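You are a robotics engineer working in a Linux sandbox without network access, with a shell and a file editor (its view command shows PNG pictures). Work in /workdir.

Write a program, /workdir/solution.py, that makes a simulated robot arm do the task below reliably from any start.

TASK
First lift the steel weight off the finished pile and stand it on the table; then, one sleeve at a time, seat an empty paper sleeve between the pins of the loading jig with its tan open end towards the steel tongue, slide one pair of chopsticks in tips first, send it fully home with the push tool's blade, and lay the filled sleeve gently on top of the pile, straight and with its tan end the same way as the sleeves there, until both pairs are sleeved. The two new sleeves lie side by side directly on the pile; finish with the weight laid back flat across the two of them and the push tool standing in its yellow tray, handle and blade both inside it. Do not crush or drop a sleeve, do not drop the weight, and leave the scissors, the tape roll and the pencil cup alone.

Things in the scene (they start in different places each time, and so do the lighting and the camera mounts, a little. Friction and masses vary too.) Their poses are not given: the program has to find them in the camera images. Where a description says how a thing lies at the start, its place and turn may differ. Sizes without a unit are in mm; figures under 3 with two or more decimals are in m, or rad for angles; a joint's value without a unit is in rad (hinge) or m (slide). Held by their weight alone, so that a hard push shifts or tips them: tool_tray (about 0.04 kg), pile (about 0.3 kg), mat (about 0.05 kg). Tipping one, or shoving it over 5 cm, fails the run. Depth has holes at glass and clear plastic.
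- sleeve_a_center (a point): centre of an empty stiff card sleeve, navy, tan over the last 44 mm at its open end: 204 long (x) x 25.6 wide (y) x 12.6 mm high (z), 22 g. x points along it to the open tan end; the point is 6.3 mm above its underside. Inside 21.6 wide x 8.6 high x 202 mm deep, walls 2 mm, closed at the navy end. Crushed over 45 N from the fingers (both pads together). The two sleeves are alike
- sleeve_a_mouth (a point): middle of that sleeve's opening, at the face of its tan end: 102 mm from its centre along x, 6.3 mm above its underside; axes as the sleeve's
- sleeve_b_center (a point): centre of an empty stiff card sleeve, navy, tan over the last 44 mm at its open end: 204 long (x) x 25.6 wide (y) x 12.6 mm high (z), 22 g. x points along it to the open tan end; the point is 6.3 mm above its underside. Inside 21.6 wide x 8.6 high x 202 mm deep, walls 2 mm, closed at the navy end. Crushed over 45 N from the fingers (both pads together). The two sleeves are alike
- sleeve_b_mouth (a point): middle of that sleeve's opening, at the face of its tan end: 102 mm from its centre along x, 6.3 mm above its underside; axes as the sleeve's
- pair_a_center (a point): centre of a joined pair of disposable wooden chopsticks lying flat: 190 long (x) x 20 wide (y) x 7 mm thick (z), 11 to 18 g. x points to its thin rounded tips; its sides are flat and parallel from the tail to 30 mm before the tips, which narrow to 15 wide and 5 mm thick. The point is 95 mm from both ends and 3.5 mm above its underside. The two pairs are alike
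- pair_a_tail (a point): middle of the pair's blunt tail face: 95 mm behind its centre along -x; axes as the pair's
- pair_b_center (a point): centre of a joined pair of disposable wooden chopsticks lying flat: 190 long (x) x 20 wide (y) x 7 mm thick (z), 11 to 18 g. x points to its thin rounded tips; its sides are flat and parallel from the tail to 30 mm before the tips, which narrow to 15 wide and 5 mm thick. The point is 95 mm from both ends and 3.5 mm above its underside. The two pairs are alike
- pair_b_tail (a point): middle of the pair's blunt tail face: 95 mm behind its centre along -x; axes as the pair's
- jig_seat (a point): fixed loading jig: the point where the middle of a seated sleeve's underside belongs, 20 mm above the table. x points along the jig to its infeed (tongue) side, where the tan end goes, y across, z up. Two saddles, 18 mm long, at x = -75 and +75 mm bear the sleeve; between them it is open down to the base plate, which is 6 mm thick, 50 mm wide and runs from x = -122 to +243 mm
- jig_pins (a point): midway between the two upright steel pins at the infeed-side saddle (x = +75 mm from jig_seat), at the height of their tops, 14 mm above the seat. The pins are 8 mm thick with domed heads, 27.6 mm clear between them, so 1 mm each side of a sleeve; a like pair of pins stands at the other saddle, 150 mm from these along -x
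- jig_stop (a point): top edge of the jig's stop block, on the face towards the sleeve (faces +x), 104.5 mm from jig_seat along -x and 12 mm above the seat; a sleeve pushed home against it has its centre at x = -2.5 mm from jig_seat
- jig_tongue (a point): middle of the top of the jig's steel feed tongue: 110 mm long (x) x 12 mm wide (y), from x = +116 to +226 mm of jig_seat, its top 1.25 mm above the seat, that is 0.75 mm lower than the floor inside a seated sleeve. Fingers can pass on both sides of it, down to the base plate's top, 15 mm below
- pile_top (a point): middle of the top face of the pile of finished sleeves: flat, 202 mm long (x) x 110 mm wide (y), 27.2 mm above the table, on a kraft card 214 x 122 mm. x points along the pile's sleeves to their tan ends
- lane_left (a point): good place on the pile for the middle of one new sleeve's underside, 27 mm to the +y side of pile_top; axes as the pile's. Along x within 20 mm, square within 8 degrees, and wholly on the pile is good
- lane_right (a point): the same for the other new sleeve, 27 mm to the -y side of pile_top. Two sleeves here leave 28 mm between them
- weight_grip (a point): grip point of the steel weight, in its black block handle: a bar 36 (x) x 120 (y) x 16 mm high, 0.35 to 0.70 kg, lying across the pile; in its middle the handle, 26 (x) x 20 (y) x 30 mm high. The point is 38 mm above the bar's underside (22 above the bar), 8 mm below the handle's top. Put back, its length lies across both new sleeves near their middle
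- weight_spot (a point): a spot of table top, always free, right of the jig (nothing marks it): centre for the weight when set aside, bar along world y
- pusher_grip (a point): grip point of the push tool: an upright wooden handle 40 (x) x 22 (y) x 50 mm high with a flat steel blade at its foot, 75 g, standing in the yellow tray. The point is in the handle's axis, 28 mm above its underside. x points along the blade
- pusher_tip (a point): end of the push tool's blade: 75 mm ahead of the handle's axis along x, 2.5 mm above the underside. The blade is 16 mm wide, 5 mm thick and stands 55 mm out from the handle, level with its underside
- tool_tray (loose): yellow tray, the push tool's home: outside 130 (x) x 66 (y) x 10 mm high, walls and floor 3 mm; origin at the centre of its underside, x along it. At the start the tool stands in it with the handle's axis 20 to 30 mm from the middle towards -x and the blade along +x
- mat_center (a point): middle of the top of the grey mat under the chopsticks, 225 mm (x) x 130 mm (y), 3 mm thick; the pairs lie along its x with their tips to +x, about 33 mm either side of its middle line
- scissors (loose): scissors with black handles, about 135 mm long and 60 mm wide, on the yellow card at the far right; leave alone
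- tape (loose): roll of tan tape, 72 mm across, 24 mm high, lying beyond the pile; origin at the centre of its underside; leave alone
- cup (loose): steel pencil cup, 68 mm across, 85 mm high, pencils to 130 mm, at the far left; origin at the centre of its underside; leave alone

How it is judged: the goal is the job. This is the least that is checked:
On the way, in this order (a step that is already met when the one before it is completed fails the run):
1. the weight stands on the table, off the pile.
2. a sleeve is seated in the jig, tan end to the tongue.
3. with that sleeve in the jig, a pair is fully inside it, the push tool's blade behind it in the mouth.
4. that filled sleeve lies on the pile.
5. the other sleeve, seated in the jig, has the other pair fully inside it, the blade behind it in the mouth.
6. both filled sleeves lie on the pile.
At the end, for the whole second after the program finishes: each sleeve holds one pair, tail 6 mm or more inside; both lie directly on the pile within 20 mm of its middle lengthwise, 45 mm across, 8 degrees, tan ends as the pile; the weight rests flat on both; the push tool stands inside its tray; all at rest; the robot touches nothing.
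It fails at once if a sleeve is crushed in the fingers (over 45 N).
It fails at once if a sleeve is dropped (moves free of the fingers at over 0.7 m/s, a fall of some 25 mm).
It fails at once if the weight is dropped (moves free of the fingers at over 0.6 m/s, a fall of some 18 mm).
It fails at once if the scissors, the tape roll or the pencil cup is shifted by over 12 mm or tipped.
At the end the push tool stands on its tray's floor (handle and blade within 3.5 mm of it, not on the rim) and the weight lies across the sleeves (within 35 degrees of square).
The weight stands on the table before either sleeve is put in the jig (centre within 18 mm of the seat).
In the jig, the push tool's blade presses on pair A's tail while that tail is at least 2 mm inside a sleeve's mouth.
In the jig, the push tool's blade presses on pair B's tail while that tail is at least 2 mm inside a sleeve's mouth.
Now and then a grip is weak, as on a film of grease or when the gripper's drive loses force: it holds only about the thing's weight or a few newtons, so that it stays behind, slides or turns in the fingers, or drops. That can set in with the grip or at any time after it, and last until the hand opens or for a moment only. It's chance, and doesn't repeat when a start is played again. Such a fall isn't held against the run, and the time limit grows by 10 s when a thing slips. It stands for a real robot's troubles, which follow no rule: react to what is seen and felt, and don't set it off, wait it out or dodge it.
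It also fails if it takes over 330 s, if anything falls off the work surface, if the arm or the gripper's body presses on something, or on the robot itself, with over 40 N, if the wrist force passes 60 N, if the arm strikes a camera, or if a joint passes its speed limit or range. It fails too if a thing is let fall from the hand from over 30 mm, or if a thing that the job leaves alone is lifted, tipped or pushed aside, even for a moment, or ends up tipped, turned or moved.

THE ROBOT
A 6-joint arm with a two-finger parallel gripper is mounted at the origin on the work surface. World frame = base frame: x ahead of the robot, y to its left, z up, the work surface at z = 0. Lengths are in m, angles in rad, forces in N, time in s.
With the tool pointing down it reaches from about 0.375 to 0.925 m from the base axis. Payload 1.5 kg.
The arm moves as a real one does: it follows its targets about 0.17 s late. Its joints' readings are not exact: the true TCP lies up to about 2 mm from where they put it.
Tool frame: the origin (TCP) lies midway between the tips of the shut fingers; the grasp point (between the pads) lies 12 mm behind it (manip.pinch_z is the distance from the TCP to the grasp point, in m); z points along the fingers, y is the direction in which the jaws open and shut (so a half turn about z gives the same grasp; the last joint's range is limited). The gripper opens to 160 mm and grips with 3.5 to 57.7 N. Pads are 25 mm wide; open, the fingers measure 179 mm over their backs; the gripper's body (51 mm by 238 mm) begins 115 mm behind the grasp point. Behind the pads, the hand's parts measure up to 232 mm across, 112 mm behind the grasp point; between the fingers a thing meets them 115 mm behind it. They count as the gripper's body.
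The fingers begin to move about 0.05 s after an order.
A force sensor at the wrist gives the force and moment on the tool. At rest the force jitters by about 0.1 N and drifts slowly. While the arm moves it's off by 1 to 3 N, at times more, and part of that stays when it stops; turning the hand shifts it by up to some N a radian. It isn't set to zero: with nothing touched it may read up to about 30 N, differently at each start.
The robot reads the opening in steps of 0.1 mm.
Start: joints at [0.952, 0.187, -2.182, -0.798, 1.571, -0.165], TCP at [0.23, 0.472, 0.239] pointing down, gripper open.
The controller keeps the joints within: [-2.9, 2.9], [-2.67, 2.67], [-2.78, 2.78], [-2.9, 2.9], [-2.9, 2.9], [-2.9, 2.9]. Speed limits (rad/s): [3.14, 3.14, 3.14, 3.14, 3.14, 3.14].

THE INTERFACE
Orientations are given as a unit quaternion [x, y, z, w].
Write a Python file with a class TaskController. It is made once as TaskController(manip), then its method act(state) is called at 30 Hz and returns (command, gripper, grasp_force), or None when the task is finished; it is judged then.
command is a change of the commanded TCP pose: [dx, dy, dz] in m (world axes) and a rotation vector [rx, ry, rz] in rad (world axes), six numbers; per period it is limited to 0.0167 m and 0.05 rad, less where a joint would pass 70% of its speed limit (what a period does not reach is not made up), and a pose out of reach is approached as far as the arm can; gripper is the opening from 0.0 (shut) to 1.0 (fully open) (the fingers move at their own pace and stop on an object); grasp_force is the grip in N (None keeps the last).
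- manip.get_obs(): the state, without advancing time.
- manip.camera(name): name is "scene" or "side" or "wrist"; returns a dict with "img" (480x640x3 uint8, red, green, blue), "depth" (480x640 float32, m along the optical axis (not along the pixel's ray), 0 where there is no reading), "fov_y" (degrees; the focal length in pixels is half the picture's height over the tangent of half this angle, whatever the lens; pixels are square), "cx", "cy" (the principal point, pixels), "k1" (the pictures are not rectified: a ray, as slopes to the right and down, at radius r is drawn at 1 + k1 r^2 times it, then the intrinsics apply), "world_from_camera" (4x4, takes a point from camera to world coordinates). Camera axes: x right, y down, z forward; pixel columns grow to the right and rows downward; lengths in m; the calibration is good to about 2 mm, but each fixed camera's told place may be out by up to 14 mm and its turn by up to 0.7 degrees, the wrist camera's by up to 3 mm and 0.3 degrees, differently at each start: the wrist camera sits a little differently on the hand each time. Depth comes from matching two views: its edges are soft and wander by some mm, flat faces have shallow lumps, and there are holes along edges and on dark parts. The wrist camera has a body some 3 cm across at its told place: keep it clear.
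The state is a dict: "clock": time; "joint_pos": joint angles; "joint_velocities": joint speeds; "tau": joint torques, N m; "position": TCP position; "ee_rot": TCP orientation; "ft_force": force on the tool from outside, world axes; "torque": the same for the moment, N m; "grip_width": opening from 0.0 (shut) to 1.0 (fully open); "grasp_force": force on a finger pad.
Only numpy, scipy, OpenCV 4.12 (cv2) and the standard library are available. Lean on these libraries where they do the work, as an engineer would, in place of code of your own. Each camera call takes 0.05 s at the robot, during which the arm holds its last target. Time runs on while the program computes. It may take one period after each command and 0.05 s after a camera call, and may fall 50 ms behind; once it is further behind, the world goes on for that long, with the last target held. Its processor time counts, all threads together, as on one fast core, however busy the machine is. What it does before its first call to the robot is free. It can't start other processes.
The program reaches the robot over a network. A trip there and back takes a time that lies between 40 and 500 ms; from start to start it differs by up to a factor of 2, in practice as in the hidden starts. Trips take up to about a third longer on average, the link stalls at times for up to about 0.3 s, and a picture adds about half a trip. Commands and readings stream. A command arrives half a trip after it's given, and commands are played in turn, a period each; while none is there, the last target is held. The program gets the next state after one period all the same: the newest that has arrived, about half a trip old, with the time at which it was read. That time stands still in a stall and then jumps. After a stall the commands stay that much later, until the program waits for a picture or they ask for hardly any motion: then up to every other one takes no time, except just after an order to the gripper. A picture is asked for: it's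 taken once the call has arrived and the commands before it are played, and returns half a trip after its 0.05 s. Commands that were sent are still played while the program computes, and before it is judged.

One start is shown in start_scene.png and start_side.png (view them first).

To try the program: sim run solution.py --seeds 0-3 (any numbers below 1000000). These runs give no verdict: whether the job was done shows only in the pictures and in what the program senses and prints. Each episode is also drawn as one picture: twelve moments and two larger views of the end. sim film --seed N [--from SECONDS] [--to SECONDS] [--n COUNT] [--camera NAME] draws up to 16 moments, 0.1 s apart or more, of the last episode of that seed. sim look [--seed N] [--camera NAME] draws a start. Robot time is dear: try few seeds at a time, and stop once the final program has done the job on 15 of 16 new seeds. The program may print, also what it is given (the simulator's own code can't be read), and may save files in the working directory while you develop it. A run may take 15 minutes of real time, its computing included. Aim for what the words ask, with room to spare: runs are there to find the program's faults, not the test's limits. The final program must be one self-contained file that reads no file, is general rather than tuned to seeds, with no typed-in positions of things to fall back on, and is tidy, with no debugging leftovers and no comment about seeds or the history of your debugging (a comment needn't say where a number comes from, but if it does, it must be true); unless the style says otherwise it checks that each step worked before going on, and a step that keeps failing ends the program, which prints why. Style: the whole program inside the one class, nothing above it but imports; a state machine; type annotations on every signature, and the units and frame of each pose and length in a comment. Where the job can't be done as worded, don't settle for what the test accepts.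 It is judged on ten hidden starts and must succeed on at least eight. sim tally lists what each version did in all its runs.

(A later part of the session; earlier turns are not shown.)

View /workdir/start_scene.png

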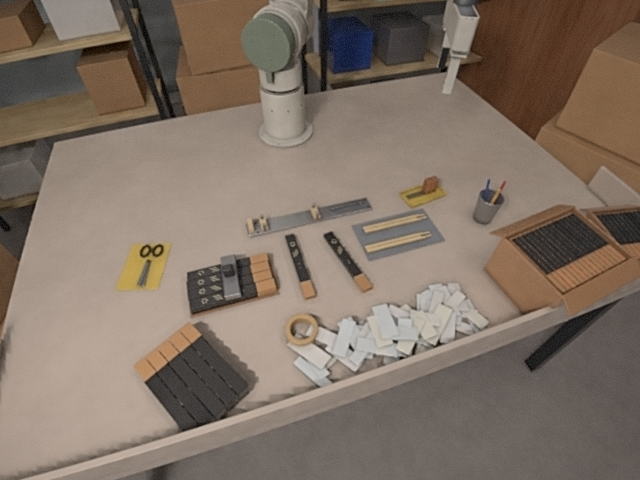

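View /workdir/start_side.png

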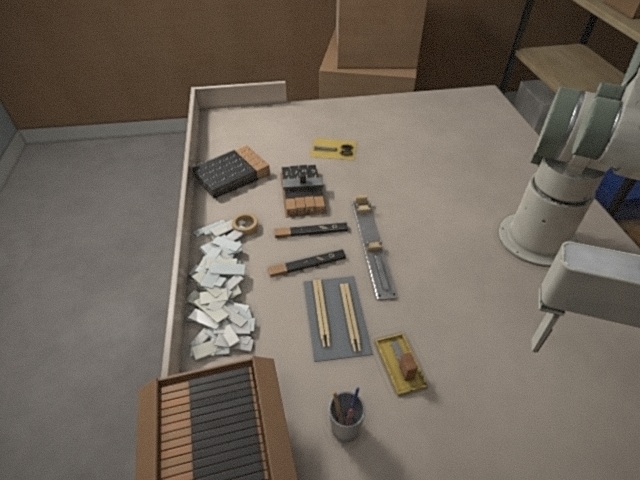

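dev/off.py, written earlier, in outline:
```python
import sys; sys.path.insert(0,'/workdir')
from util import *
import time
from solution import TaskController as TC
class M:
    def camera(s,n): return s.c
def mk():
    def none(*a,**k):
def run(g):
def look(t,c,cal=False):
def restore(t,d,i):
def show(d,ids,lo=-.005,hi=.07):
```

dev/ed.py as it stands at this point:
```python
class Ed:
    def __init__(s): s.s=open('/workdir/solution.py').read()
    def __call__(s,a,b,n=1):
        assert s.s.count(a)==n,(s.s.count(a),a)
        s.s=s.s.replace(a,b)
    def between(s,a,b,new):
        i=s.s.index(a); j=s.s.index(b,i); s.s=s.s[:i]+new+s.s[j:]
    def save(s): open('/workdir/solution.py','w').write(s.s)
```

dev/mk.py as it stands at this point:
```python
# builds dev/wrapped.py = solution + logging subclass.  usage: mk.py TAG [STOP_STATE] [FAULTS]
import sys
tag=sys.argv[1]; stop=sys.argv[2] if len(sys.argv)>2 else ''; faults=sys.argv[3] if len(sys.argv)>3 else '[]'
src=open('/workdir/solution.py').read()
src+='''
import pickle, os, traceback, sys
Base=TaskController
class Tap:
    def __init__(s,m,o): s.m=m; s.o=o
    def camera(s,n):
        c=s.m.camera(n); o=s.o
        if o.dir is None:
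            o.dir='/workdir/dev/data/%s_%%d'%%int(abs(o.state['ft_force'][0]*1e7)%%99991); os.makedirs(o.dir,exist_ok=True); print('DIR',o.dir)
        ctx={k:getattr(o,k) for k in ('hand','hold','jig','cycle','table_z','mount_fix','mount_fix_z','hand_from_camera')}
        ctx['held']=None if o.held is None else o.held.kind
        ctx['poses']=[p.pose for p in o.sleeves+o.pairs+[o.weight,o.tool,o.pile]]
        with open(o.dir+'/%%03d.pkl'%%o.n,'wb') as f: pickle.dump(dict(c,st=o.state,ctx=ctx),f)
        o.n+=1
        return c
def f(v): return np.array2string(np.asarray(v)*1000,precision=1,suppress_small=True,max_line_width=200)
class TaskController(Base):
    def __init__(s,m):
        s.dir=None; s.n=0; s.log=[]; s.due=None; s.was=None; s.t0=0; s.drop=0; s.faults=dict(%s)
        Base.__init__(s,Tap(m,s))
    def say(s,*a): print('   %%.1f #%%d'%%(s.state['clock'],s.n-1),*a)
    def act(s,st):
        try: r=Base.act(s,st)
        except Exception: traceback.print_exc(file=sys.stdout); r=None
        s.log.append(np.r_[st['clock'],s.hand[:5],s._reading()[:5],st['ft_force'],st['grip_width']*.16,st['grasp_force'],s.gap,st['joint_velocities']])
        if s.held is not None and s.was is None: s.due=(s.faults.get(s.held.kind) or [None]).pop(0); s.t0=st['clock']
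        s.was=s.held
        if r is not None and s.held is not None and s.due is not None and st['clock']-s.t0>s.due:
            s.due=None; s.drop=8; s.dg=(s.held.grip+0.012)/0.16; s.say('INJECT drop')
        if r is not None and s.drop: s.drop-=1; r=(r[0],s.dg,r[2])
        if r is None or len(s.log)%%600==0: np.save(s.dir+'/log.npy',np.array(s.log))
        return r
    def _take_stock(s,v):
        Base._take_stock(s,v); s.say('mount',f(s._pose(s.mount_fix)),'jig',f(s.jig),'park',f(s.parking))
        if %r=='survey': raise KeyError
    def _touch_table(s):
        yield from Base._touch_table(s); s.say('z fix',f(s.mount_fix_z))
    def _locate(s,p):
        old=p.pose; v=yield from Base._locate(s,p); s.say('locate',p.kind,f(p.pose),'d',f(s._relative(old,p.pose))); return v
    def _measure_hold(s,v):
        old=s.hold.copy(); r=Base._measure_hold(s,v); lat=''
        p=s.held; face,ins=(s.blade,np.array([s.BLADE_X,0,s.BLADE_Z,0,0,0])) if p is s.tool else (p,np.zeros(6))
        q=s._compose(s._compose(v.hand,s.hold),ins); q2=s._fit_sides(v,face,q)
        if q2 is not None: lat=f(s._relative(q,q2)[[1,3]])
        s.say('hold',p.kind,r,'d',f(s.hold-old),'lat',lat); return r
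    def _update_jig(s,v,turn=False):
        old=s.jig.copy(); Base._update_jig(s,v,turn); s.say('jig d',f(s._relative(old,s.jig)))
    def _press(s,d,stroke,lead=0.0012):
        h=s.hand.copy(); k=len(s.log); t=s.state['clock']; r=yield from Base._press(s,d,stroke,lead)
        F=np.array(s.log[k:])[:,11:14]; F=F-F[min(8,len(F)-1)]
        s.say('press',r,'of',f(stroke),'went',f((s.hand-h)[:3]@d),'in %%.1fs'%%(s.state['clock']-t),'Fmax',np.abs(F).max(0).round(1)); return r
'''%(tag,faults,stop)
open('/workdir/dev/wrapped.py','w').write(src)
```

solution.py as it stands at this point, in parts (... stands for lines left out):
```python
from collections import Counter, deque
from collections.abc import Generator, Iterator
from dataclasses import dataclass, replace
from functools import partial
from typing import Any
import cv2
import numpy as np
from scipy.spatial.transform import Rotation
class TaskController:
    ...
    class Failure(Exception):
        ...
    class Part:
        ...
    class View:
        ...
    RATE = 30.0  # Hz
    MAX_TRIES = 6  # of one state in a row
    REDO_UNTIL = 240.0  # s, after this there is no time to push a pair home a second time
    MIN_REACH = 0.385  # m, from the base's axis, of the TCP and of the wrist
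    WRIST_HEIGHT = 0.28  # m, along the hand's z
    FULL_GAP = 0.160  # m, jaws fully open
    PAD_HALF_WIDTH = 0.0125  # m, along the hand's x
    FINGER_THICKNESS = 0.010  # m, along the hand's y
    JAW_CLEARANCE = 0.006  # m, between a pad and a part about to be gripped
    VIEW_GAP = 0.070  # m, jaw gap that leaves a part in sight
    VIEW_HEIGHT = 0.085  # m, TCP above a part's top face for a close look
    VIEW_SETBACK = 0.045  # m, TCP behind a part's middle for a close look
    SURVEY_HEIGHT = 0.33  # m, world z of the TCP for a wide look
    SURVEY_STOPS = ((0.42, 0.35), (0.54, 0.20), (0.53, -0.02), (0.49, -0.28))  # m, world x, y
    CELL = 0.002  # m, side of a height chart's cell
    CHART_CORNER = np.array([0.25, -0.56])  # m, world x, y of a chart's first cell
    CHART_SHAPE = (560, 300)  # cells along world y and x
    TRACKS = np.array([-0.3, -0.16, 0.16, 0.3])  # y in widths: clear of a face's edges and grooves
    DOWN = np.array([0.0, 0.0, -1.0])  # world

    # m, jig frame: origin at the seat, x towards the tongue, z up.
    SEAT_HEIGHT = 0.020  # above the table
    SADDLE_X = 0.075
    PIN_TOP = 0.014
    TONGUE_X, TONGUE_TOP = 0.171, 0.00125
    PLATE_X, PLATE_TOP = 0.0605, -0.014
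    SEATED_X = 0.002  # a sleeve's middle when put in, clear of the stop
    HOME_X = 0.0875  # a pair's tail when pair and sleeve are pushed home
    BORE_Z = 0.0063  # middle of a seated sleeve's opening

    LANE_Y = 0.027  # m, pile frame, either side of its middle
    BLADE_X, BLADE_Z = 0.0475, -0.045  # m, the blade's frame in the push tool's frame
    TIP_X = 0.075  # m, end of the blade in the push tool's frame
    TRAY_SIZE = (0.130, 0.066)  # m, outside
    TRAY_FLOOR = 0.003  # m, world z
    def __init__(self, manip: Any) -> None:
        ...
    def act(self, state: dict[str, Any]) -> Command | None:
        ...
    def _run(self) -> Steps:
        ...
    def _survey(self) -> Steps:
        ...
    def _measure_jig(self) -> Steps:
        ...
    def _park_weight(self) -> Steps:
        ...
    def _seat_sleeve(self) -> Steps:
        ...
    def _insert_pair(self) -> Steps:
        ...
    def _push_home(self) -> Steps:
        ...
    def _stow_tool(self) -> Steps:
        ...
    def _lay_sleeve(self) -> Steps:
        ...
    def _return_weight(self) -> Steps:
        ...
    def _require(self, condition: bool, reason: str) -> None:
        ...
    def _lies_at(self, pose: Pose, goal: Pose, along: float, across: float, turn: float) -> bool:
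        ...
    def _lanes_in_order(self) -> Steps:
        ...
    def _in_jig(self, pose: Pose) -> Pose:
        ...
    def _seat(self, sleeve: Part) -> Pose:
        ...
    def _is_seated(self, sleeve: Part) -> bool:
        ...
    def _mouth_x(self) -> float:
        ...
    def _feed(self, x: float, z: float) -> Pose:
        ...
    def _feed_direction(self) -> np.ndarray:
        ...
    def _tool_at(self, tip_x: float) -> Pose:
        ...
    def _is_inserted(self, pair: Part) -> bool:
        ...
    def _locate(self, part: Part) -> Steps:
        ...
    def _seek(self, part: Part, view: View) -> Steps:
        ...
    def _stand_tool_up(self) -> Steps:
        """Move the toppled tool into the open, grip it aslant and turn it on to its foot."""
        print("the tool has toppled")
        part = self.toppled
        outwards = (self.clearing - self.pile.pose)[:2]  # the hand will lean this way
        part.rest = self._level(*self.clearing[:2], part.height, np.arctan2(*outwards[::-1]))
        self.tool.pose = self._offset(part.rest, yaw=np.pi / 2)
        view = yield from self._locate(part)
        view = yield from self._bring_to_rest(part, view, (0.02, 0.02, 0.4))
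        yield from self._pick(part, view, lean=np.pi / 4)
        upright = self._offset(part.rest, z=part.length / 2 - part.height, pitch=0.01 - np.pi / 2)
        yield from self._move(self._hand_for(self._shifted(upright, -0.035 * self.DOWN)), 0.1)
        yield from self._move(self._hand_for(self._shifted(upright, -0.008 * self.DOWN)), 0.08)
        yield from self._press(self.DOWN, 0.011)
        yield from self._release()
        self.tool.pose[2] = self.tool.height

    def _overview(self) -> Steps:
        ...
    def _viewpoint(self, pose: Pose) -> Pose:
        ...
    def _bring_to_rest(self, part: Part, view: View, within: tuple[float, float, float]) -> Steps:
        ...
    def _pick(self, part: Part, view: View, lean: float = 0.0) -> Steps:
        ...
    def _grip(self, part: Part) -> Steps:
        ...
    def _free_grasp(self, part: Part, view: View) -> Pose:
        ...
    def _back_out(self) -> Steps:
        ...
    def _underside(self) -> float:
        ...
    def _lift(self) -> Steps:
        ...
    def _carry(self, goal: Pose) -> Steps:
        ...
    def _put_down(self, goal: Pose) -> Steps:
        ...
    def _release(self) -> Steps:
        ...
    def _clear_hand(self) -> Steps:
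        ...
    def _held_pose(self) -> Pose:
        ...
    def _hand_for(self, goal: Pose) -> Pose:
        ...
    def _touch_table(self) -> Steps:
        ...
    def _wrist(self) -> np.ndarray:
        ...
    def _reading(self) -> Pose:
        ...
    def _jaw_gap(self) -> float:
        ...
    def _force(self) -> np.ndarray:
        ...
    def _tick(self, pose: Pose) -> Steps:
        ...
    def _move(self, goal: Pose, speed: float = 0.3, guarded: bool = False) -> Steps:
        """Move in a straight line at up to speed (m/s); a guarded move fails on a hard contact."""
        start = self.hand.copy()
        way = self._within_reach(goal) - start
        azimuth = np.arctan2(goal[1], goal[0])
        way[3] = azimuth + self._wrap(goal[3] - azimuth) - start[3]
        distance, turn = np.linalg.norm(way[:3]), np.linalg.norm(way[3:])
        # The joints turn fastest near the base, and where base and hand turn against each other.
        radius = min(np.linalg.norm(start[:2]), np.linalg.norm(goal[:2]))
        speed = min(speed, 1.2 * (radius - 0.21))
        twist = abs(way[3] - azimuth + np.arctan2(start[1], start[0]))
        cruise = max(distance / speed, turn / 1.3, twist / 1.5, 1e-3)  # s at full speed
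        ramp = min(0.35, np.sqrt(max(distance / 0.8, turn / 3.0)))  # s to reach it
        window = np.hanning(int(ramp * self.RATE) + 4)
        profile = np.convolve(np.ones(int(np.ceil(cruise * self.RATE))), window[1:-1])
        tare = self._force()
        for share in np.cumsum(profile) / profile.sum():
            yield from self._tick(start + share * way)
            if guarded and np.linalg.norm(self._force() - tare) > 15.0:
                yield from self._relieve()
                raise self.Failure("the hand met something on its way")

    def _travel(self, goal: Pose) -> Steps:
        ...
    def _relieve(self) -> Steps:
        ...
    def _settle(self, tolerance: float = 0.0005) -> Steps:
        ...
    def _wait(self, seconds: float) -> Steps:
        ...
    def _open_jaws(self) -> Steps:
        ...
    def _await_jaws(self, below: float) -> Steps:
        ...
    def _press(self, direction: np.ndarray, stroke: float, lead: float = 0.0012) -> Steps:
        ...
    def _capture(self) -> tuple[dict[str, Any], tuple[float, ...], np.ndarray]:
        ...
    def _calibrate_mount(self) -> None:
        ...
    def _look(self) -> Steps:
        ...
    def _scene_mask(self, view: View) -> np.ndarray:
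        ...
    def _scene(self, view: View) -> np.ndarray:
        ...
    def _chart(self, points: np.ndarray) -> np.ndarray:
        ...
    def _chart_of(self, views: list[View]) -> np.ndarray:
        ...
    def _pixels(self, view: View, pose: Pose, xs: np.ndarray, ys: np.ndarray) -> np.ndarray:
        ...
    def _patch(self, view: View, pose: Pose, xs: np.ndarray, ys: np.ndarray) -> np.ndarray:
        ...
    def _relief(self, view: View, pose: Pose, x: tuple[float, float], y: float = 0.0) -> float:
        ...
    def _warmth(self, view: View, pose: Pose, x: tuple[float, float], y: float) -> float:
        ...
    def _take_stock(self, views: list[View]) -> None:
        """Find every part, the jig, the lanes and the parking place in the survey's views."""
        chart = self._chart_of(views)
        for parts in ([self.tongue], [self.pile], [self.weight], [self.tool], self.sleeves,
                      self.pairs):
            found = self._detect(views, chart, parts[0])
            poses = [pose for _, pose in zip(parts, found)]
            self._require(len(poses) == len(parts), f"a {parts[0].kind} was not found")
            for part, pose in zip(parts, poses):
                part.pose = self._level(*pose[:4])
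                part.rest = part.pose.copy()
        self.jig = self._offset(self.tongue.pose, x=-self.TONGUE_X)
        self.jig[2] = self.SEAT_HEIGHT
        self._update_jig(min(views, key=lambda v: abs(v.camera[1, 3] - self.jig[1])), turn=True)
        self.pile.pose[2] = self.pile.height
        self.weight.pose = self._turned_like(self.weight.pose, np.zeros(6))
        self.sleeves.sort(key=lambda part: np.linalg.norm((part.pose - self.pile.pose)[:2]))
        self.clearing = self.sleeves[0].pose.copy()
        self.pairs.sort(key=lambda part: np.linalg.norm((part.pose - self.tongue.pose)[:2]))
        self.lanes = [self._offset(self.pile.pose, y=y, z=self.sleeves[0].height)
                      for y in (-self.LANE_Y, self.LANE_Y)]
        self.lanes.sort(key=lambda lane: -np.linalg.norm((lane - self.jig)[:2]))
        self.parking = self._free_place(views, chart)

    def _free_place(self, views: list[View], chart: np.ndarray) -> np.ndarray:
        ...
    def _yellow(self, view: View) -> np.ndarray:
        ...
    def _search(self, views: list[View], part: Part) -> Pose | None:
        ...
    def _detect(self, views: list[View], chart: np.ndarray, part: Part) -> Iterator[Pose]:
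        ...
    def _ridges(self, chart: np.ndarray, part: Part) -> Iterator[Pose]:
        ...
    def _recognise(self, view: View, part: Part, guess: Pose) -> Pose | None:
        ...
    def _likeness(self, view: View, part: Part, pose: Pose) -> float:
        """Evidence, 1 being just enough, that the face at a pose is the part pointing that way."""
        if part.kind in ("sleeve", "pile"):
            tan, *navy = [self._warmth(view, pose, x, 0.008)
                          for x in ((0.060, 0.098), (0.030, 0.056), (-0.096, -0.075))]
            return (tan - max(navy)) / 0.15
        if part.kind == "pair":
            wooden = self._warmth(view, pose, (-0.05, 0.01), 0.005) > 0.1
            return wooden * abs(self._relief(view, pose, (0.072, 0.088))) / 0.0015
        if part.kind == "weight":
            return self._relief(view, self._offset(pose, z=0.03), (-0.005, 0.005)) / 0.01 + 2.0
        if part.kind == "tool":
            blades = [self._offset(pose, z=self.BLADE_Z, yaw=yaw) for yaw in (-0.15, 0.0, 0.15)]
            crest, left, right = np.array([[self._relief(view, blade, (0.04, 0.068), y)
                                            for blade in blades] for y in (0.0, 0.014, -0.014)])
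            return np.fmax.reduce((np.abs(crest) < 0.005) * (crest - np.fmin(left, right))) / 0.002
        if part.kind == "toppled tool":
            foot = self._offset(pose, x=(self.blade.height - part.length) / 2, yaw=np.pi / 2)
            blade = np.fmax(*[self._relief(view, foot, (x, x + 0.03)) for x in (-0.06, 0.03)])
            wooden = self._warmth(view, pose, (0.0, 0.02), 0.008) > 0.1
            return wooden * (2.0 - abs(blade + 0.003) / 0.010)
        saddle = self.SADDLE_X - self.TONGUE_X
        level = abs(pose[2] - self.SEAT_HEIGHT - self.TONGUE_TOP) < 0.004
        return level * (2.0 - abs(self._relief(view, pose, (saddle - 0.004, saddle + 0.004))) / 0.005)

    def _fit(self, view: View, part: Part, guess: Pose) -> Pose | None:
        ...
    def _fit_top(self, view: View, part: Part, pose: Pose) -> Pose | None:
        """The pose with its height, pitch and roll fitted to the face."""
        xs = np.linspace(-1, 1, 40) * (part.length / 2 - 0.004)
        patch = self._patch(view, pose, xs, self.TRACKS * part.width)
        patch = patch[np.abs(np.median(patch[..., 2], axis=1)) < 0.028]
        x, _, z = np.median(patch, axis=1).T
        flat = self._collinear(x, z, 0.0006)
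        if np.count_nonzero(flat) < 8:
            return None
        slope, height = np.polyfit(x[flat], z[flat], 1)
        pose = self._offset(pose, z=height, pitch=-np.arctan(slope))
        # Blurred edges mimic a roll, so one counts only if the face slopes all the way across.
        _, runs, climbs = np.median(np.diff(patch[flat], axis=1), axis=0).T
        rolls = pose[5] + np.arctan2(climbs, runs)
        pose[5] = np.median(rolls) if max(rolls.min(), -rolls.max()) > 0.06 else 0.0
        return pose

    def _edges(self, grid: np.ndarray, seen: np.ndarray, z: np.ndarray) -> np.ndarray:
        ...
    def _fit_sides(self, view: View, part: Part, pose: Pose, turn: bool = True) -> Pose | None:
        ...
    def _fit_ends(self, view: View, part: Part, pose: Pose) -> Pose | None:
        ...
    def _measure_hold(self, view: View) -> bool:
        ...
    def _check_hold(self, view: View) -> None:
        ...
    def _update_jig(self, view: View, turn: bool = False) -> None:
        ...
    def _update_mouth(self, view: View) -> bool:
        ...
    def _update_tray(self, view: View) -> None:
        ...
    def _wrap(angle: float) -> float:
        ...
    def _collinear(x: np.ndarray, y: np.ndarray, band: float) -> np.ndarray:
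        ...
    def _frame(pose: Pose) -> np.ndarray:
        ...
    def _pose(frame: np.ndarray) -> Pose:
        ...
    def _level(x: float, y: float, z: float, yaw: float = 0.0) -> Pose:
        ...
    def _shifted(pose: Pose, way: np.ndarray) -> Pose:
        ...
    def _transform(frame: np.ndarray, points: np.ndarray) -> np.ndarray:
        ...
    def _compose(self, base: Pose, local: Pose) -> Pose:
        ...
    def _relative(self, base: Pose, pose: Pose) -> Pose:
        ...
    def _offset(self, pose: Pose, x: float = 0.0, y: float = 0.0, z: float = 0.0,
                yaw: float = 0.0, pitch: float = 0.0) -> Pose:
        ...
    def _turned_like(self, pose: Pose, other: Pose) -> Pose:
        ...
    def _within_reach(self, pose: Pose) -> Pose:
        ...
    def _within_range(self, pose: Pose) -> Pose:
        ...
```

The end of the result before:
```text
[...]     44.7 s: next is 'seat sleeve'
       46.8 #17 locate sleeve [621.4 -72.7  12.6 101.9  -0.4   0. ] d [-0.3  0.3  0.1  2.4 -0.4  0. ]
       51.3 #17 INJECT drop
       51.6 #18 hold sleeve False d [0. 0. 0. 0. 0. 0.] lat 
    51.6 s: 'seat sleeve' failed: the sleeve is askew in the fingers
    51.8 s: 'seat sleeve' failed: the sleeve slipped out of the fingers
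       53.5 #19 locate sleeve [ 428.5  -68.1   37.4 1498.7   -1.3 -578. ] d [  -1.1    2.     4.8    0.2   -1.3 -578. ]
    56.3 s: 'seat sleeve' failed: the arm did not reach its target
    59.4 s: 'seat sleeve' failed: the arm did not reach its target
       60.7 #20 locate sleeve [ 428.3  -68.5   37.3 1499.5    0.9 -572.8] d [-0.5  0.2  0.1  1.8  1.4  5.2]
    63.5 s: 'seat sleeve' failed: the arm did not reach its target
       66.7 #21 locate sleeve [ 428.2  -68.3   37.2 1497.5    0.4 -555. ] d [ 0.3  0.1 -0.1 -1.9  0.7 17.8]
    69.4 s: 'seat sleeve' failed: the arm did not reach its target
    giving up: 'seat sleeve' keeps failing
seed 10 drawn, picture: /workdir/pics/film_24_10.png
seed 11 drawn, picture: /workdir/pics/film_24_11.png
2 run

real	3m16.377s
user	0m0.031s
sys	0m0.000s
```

```bash
cd /workdir/dev; python3 -c "
from off import *
np.set_printoptions(precision=2)
L=np.load('data/g_39102/log.npy'); m=(L[:,0]>53.4)&(L[:,0]<54.8); print(np.c_[L[m,0],L[m,17:]][::3])
L=np.load('data/g_19551/log.npy'); V=np.abs(L[:,17:]); 
for j in range(6): print(j,V[:,j].max(),np.unique(L[V[:,j]>1.75,0].round(0)))
np.set_printoptions(precision=4)
t=mk(); C=[load('g_39102/%03d.pkl'%i) for i in range(5)]; look(t,C[0],True); vs=[look(t,c) for c in C[1:]]
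ch=t._chart_of(vs)
for g in t._ridges(ch,t.tongue):
  if g[0]<0.5:
    for v in vs: trace(t,v,t.tongue,g)
C=C[2:4]+[load('g_19551/%03d.pkl'%i) for i in (13,15)]
mosaic([c['img'] for c in C]+[hmap(c,-.005,.07) for c in C],cols=4)
"
```

View /workdir/m.png

```text
[[53.42 -0.   -0.01  0.01  0.    0.   -0.  ]
 [53.52 -0.   -0.01  0.    0.    0.   -0.  ]
 [53.74  0.   -0.    0.   -0.    0.    0.  ]
 [53.84  0.    0.02 -0.01 -0.09  0.01 -0.  ]
 [53.94  0.03  0.31 -0.18 -0.75  0.06  0.05]
 [54.04  0.09  0.87 -0.41 -1.6   0.12  0.1 ]
 [54.13  0.12  1.22 -0.43 -1.96  0.13  0.13]
 [54.24  0.12  1.31 -0.31 -1.87  0.12  0.13]
 [54.34  0.07  0.77 -0.14 -1.02  0.06  0.07]
 [54.44  0.03  0.23 -0.04 -0.4   0.02  0.03]
 [54.54  0.01  0.03 -0.02 -0.13  0.01  0.01]
 [54.64  0.01  0.   -0.02 -0.04  0.    0.01]
 [54.74  0.   -0.   -0.02 -0.02  0.    0.  ]]
0 0.6171001429615993 []
1 1.383675746914789 []
2 0.6740069169783134 []
3 2.0115912593423646 [42. 43. 48.]
4 0.24207564557624478 []
5 1.56387209702826 []
numpy/_core/fromnumeric.py:3860: RuntimeWarning: Mean of empty slice.
  return _methods._mean(a, axis=axis, dtype=dtype,
numpy/_core/_methods.py:144: RuntimeWarning: invalid value encountered in scalar divide
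  ret = ret.dtype.type(ret / rcount)
```

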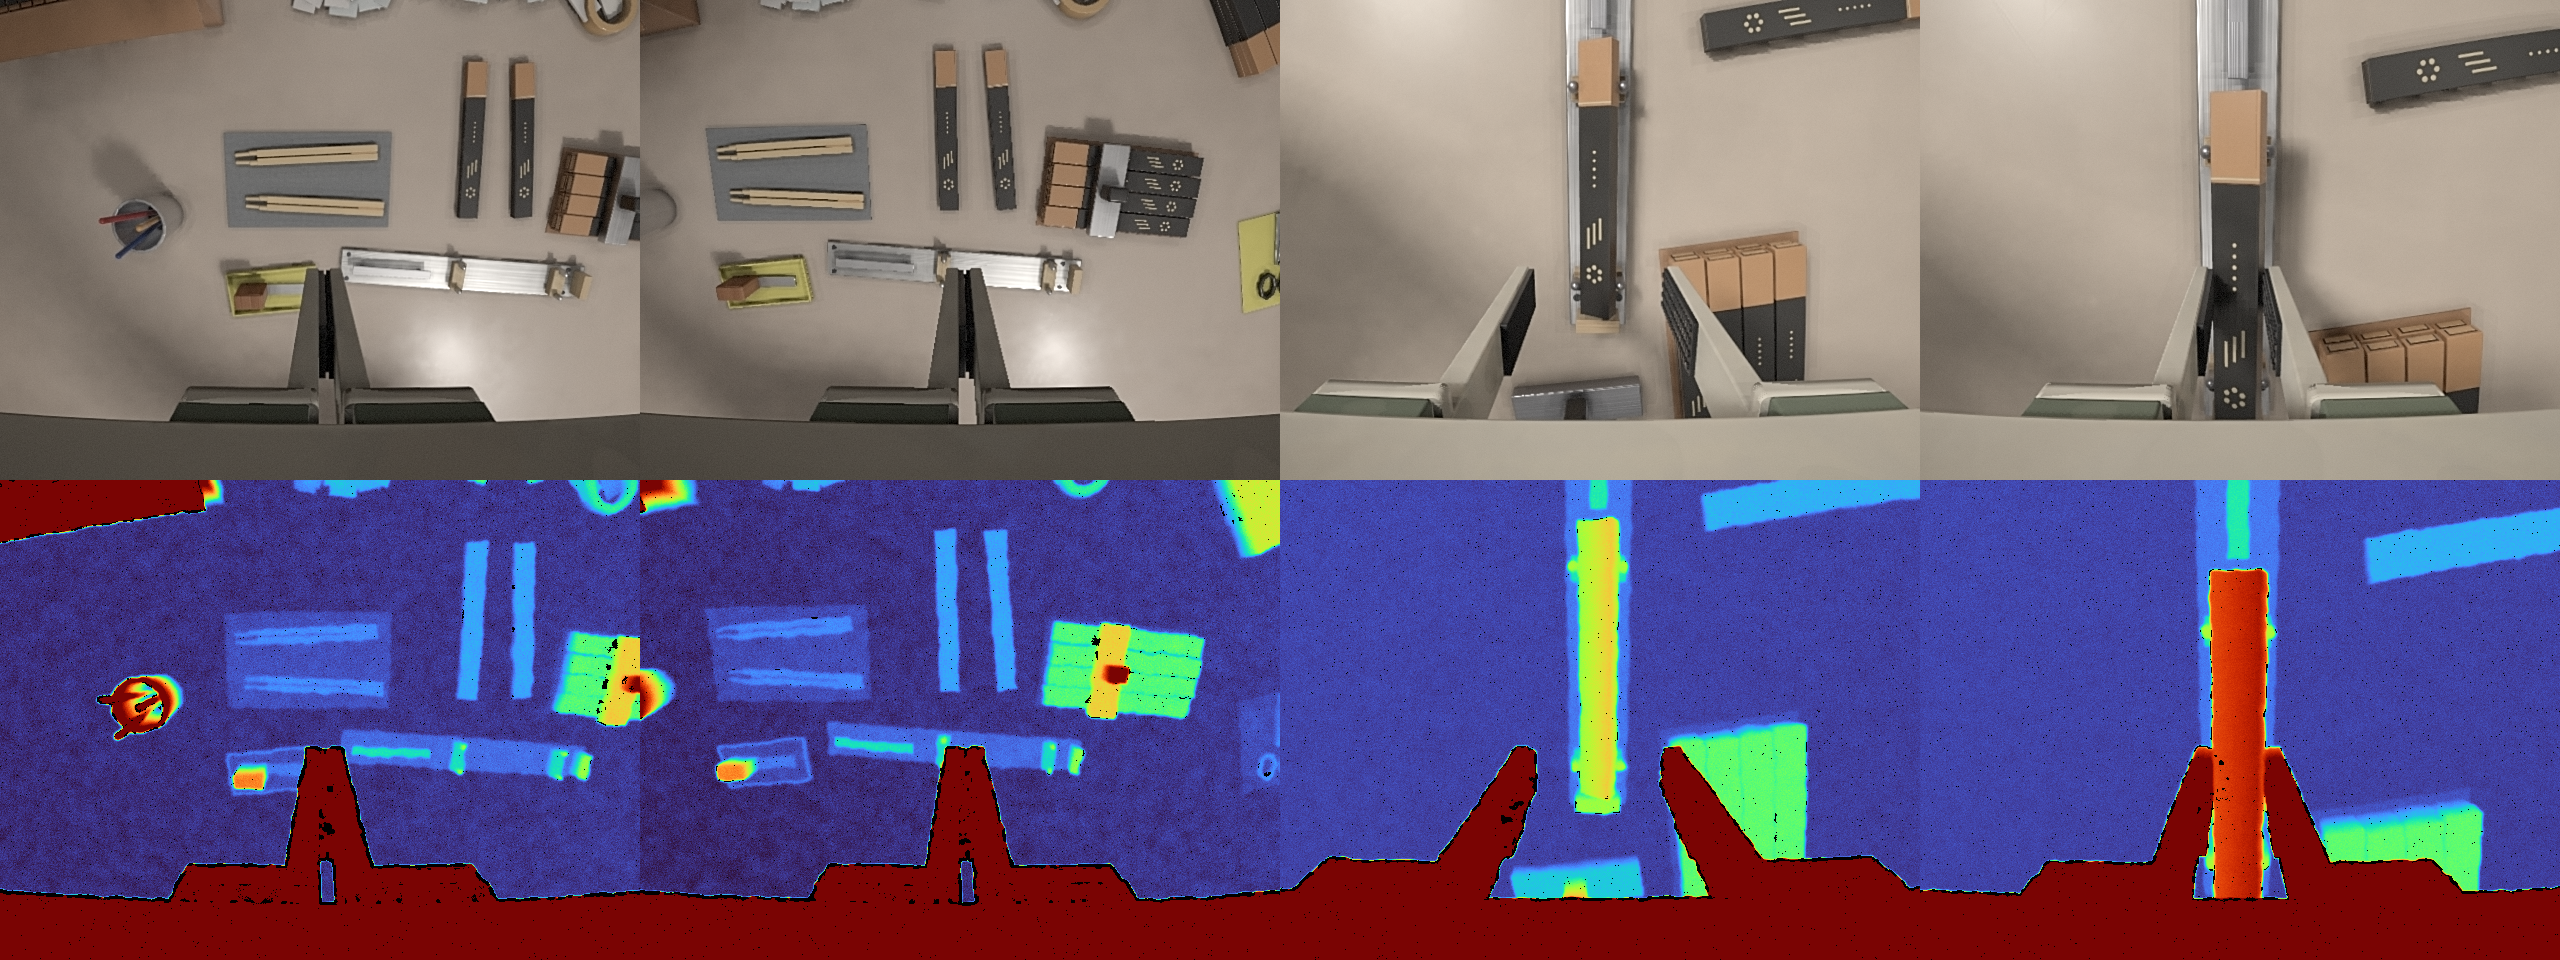

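```bash
cd /workdir/dev; python3 - <<'E'
from ed import Ed
e=Ed()
e.between('''        start = self.hand.copy()
        way = self._within''','''        ramp =''','''        start, goal = self.hand.copy(), self._within_reach(goal)
        way = goal - start
        azimuth = np.arctan2(goal[1], goal[0])
        way[3] = azimuth + self._wrap(goal[3] - azimuth) - start[3]
        distance, turn = np.linalg.norm(way[:3]), np.linalg.norm(way[3:])
        # The joints turn fastest when the wrist moves near the base, or base and hand both turn.
        wrists = np.array([self._offset(pose, z=self.WRIST_HEIGHT)[:3] for pose in (start, goal)])
        wrist_speed = 1.3 * (np.linalg.norm(wrists[:, :2], axis=1).min() - 0.21)
        wrist_time = np.linalg.norm(wrists[1] - wrists[0]) / wrist_speed + np.abs(way[4:]).sum() / 0.7
        twist = abs(way[3] - azimuth + np.arctan2(start[1], start[0]))
        cruise = max(distance / speed, wrist_time, turn / 1.3, twist / 1.6, 1e-3)  # s at full speed
''')
e("for parts in ([self.tongue], [self.pile]","for parts in ([self.plate], [self.pile]")
e('''        self.jig = self._offset(self.tongue.pose, x=-self.TONGUE_X)
        self.jig[2] = self.SEAT_HEIGHT
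        self._update_jig(min(views, key=lambda v: abs(v.camera[1, 3] - self.jig[1])), turn=True)
''','''        self.jig = self._offset(self.plate.pose, x=-self.PLATE_X)
        self.jig[2] = self.SEAT_HEIGHT
''')
e("(part.pose - self.tongue.pose)","(part.pose - self.jig)")
e.between('''        saddle = self.SADDLE_X''','''    def _fit(''','''        tongue = self.TONGUE_X - self.PLATE_X  # what remains is the jig's base plate
        step = self._relief(view, pose, (tongue - 0.03, tongue + 0.03))
        return 2.0 - abs(step - self.tongue.height) / 0.006

''')
e("    SADDLE_X = 0.075\n","")
e('''        x, _, z = np.median(patch, axis=1).T
''','''        if len(patch) < 8:
            return None
        x, _, z = np.median(patch, axis=1).T
''')
e("-0.035 * self.DOWN)), 0.1)","-0.035 * self.DOWN)), 0.2)")
e.save()
E
cat > a6.py <<'E'
from off import *
import glob,sys
for d in sorted(sum([glob.glob('data/%s_*'%a) for a in sys.argv[1:]],[])):
  d=d[5:]; t=mk(); C=[load(d+'/%03d.pkl'%i) for i in range(4 if d[0] in 'abcde' else 5)]; look(t,C[0],True)
  t0=time.time()
  try: t._take_stock([look(t,c) for c in C[1:]]); print(d,t.jig,t.parking,round(time.time()-t0,2), t._relative(t.jig,np.r_[load(d+'/012.pkl')['ctx']['jig'],0][:6])*1000)
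  except Exception as e: print(d,repr(e))
E
python3 a6.py c d e f g
cd ..; python3 dev/mk.py h '' "dict(sleeve=[2.3],tool=[1.25,1.1,1.25,1.1],weight=[None,1.25])"; sed -i "s/s.drop=8; s.dg=(s.held.grip+0.012)/s.drop=8; s.dg=(s.held.grip+0.02)/" dev/wrapped.py
python3 - <<'E'
s=open('/workdir/dev/wrapped.py').read()
s+='''    def _push_home(s):
        if not getattr(s,'tip',0):
            s.tip=1
            v=yield from s._locate(s.tool); yield from s._pick(s.tool,v); s.due=None
            g=s._offset(s.tool.rest,x=0.0,y=-0.085,z=0.006); g[5]=0.55
            yield from s._move(s._hand_for(s._shifted(g,-0.03*s.DOWN)))
            yield from s._move(s._hand_for(g),0.05); yield from s._settle(); yield from s._release(); s.say('TOPPLED on purpose')
            s.faults['tool']=[]
        return (yield from Base._push_home(s))
'''
open('/workdir/dev/wrapped.py','w').write(s)
E
time sim run dev/wrapped.py --seeds 11 > dev/out_h.txt; grep -v 'jig d\|hold.*True' dev/out_h.txt
```

```text
c_78324 [ 0.4465 -0.1407  0.02    1.5117  0.      0.    ] [ 0.418 -0.346] 0.89 [ 1.9801  0.2498  0.     -2.8613  0.      0.    ]
c_85706 [ 0.4462 -0.0785  0.02    1.5846  0.      0.    ] [ 0.448 -0.282] 0.94 [ 1.1198 -0.2768  0.      2.7495  0.      0.    ]
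c_91351 [ 0.4448 -0.0824  0.02    1.5106  0.      0.    ] [ 0.41 -0.28] 0.86 [ 1.0151  0.7469  0.     -2.8222  0.      0.    ]
d_30221 Failure('a tool was not found')
d_32356 [ 0.4625 -0.1157  0.02    1.5345  0.      0.    ] [ 0.44  -0.318] 0.89 [-1.0025  0.0567 -0.     -2.7661  0.      0.    ]
d_63352 [ 0.4318 -0.0873  0.02    1.5372  0.      0.    ] [ 0.38 -0.28] 0.84 [ 2.2453  0.1808 -0.      3.8962  0.      0.    ]
d_68233 [ 0.4323 -0.1625  0.02    1.5492  0.      0.    ] [ 0.486 -0.352] 0.77 [3.9895 0.4832 0.     2.6202 0.     0.    ]
e_19551 [ 0.4214 -0.1001  0.02    1.5184  0.      0.    ] [ 0.39  -0.298] 0.83 [ 2.0266 -0.0993  0.     -2.3502  0.      0.    ]
e_34328 [ 0.4402 -0.1444  0.02    1.6188  0.      0.    ] [ 0.46  -0.342] 0.88 [1.5207 0.2824 0.     1.4655 0.     0.    ]
f_19551 [ 0.4212 -0.099   0.02    1.516   0.      0.    ] [ 0.392 -0.296] 0.97 [1.4795 0.4646 0.     4.2076 0.     0.    ]
f_34328 [ 0.4401 -0.1454  0.02    1.6178  0.      0.    ] [ 0.46  -0.342] 0.97 [1.9735 0.0832 0.     1.8063 0.     0.    ]
g_19551 [ 0.4212 -0.099   0.02    1.516   0.      0.    ] [ 0.392 -0.296] 0.95 [1.7754 0.6506 0.     3.0029 0.     0.    ]
g_39102 [ 0.4306 -0.0717  0.02    1.4991  0.      0.    ] [ 0.406 -0.27 ] 1.02 [ 1.2306  0.4293  0.     -1.1112  0.      0.    ]
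seed 11: ran (221.53 s, 1.02 s of it while the program computed)
  peaks (forces smoothed over 0.04 s; joint_speed as a share of its limit): {'wrist_N': 19.49, 'joint_speed': 0.52}
  printed:
    DIR /workdir/dev/data/h_39102
       8.1 #4 mount [3.6 1.  0.  1.2 0.  0. ] jig [ 430.6  -71.7   20.  1499.1    0.     0. ] park [ 406. -270.]
       14.9 #5 press True of 15. went 5.9 in 2.7s Fmax [ 7.2  6.6 17.2]
       14.9 #5 z fix 1.1
    14.9 s: next is 'park weight'
       16.9 #6 locate weight [ 548.8 -210.2   43.4  -81.1   -0.1    0. ] d [-0.1 -0.6  0.1 10.3 -0.1  0. ]
       23.7 #7 press True of 5.5 went 3.8 in 2.0s Fmax [ 1.3  1.2 12.2]
       25.3 #8 locate weight [ 406.7 -270.5   16.1  -85.3   -0.7   -0. ] d [ 0.7 -0.4 -0.1 -4.2 -0.7 -0. ]
    25.3 s: next is 'measure jig'
    27.3 s: next is 'seat sleeve'
       29.4 #10 locate sleeve [621.5 -72.6  12.6 102.4  -0.8   0. ] d [-0.2  0.2  0.   2.5 -0.8  0. ]
       33.9 #10 INJECT drop
    34.3 s: 'seat sleeve' failed: the sleeve has moved in the fingers
    34.5 s: 'seat sleeve' failed: the sleeve slipped out of the fingers
       36.3 #12 locate sleeve [ 431.6  -68.1   38.  1498.4    0.8 -712.6] d [   0.    -0.4    5.4   -0.2    0.8 -712.6]
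    36.3 s: 'seat sleeve' failed: the sleeve leans too steeply
       37.8 #13 locate sleeve [ 431.6  -68.    37.9 1499.9    0.3 -695.4] d [ 0.1  0.1 -0.1  0.8 -1.4 17.2]
       44.9 #14 press True of 16.5 went 12.3 in 1.9s Fmax [ 5.5  2.4 18.7]
    44.9 s: 'seat sleeve' failed: the sleeve catches on the pins
       57.7 #15 press True of 5.5 went 1.8 in 8.7s Fmax [2.2 1.6 9.3]
       60.8 #16 locate sleeve [624.8 -74.2  12.6 103.1  -0.7   0. ] d [ 0.5 -0.8 -2.2  3.2  6.   2.7]
       67.8 #17 press False of 16.5 went 16.5 in 1.6s Fmax [1.  0.8 1.6]
       69.6 #18 locate sleeve [ 429.9  -66.6   32.7 1494.9   -0.9    0. ] d [-0.   0.2 -0.4 -3.6 -0.9  0. ]
    69.6 s: next is 'insert pair'
       71.5 #19 locate pair [ 534.8  208.6    9.9 1524.3    0.5   -0. ] d [ 1.  -0.2  0.2 -5.9  0.5 -0. ]
    73.7 s: weak grip on the pair, gripping again
       82.4 #20 press False of 83.8 went 83.8 in 3.5s Fmax [1.  1.2 1.8]
       84.2 #21 locate pair [  439.     51.9    28.9 -1639.7    -9.2     0. ] d [ 0.7  0.  -1.2  3.4 -9.2  0. ]
    84.2 s: next is 'push home'
       86.0 #22 locate tool [  410.5   296.     53.2 -1537.3     2.3     0. ] d [ 0.6 -0.3  0.2 10.9  2.3  0. ]
       91.8 #22 TOPPLED on purpose
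       93.7 #23 locate tool [  345.1   289.8    50.1 -1465.3   -11.6     0. ] d [   0.8   10.8  -15.7   11.3   -9.  -263. ]
       106.0 #25 press True of 27.7 went 25.5 in 4.9s Fmax [0.5 6.  1.2]
    pair pushed 12.3 mm into the sleeve
    106.9 s: next is 'stow tool'
       111.5 #27 press True of 5.6 went 4. in 2.0s Fmax [ 2.2  1.4 10.5]
       113.4 #28 locate tool [  407.3   296.9    53.1 -1439.      8.9     0. ] d [-0.   0.7  0.  14.   8.9  0. ]
    113.4 s: next is 'lay sleeve'
       116.8 #29 locate sleeve [ 429.3  -71.6   32.7 1501.    -0.4    0. ] d [ 2.   0.6  0.1  2.5 -0.4  0. ]
       124.0 #30 press True of 5.5 went 3.9 in 2.0s Fmax [1.5 1.5 7.7]
       125.8 #31 locate sleeve [ 575.1 -239.4   39.9 1484.    -0.3    0. ] d [-0.1 -0.7 -0.  -0.1 -0.3  0. ]
    125.8 s: next is 'seat sleeve'
       128.0 #32 locate sleeve [620.9  -2.1  12.6  22.1  -0.3   0. ] d [ 0.3 -0.  -0.  -4.2 -0.3  0. ]
       134.9 #33 press False of 16.5 went 16.5 in 1.6s Fmax [0.8 0.8 2.6]
       136.7 #34 locate sleeve [ 430.   -66.    32.7 1496.2    0.1   -0. ] d [ 0.6  0.3 -0.4 -2.3  0.1 -0. ]
    136.7 s: next is 'insert pair'
       138.9 #35 locate pair [ 602.1  220.3   10.1 1620.9   -0.3    0. ] d [ 1.9  0.6  0.6 -1.7 -0.3  0. ]
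       149.6 #36 press False of 83.6 went 83.6 in 3.6s Fmax [1.2 1.  2.3]
       151.4 #37 locate pair [  439.1    54.4    28.9 -1638.4    -7.5     0. ] d [-1.5 -0.  -1.2  4.7 -7.5  0. ]
    151.4 s: next is 'push home'
       153.2 #38 locate tool [  407.4   296.8    53.1 -1450.2     5.6    -0. ] d [  0.1   0.1   0.1 -11.2  -3.3   0.1]
       165.8 #40 press True of 27.9 went 26. in 5.1s Fmax [0.9 5.8 1.1]
    pair pushed 12.3 mm into the sleeve
    166.7 s: next is 'stow tool'
       171.3 #42 press True of 5.6 went 3.9 in 2.0s Fmax [ 2.2  1.3 10.7]
       173.2 #43 locate tool [  407.8   295.6    53.2 -1460.5     3.5    -0. ] d [-0.1  0.6  0.   4.3  3.5 -0. ]
    173.2 s: next is 'lay sleeve'
       176.6 #44 locate sleeve [ 429.4  -72.5   32.7 1500.9    0.3   -0. ] d [ 1.   0.5  0.1  2.4  0.3 -0. ]
    178.8 s: weak grip on the sleeve, gripping again
       184.2 #45 press True of 5.5 went 3.8 in 1.9s Fmax [1.2 1.  8.7]
       185.9 #46 locate sleeve [ 521.3 -235.3   40.  1486.7    0.9    0. ] d [-0.7 -0.7  0.   2.6  0.9  0. ]
    185.9 s: next is 'return weight'
       188.1 #47 locate weight [ 406.7 -270.5   16.   -83.6    1.3   -0. ] d [-0.  -0.1 -0.1  1.7  2.   0. ]
       191.7 #47 INJECT drop
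    192.2 s: 'return weight' failed: the weight slipped out of the fingers
    a sleeve has shifted under the weight
    195.4 s: next is 'park weight'
       198.8 #50 locate weight [ 443.1 -257.    31.1  -79.3 -258.    -0. ] d [ -80.6  -21.4   -4.9    4.7 -258.    -0. ]
       206.1 #51 press True of 5.5 went 3.8 in 1.9s Fmax [ 1.5  1.5 12.6]
       207.5 #52 locate weight [ 406.8 -270.7   16.1  -79.6   -0.3   -0. ] d [ 0.8 -0.7 -0.1 -0.3 -0.3 -0. ]
    207.5 s: next is 'lay sleeve'
       210.6 #54 locate sleeve [ 546.3 -233.6   39.9 1561.8    0.6    0. ] d [  3.8 -24.8  -0.1  75.1  -0.3  -0.1]
    210.6 s: 'lay sleeve' failed: there is no room for the fingers beside the sleeve
       212.0 #55 locate sleeve [ 546.3 -234.1   39.9 1560.4    0.    -0. ] d [-0.4  0.1  0.  -1.4 -0.6  0. ]
    212.0 s: 'lay sleeve' failed: there is no room for the fingers beside the sleeve
       214.1 #56 locate sleeve [ 546.3 -233.8   40.  1561.7   -0.     0. ] d [ 0.3 -0.1  0.   1.3 -0.  -0. ]
    214.1 s: 'lay sleeve' failed: there is no room for the fingers beside the sleeve
       216.1 #57 locate sleeve [ 546.3 -233.7   39.9 1561.4    0.7   -0. ] d [ 0.1  0.1 -0.  -0.3  0.7 -0. ]
    216.1 s: 'lay sleeve' failed: there is no room for the fingers beside the sleeve
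       218.1 #58 locate sleeve [ 546.3 -233.7   40.  1563.3    0.3    0. ] d [-0.  -0.1  0.   1.9 -0.3 -0. ]
    218.1 s: 'lay sleeve' failed: there is no room for the fingers beside the sleeve
       220.1 #59 locate sleeve [ 546.2 -233.6   40.  1561.5    0.3   -0. ] d [ 0.1  0.1  0.  -1.8 -0.   0. ]
    220.1 s: 'lay sleeve' failed: there is no room for the fingers beside the sleeve
    giving up: 'lay sleeve' keeps failing
seed 11 drawn, picture: /workdir/pics/film_25_11.png
1 run
numpy/_core/fromnumeric.py:3860: RuntimeWarning: Mean of empty slice.
  return _methods._mean(a, axis=axis, dtype=dtype,
numpy/_core/_methods.py:144: RuntimeWarning: invalid value encountered in scalar divide
  ret = ret.dtype.type(ret / rcount)

real	3m13.499s
user	0m0.025s
sys	0m0.009s
```

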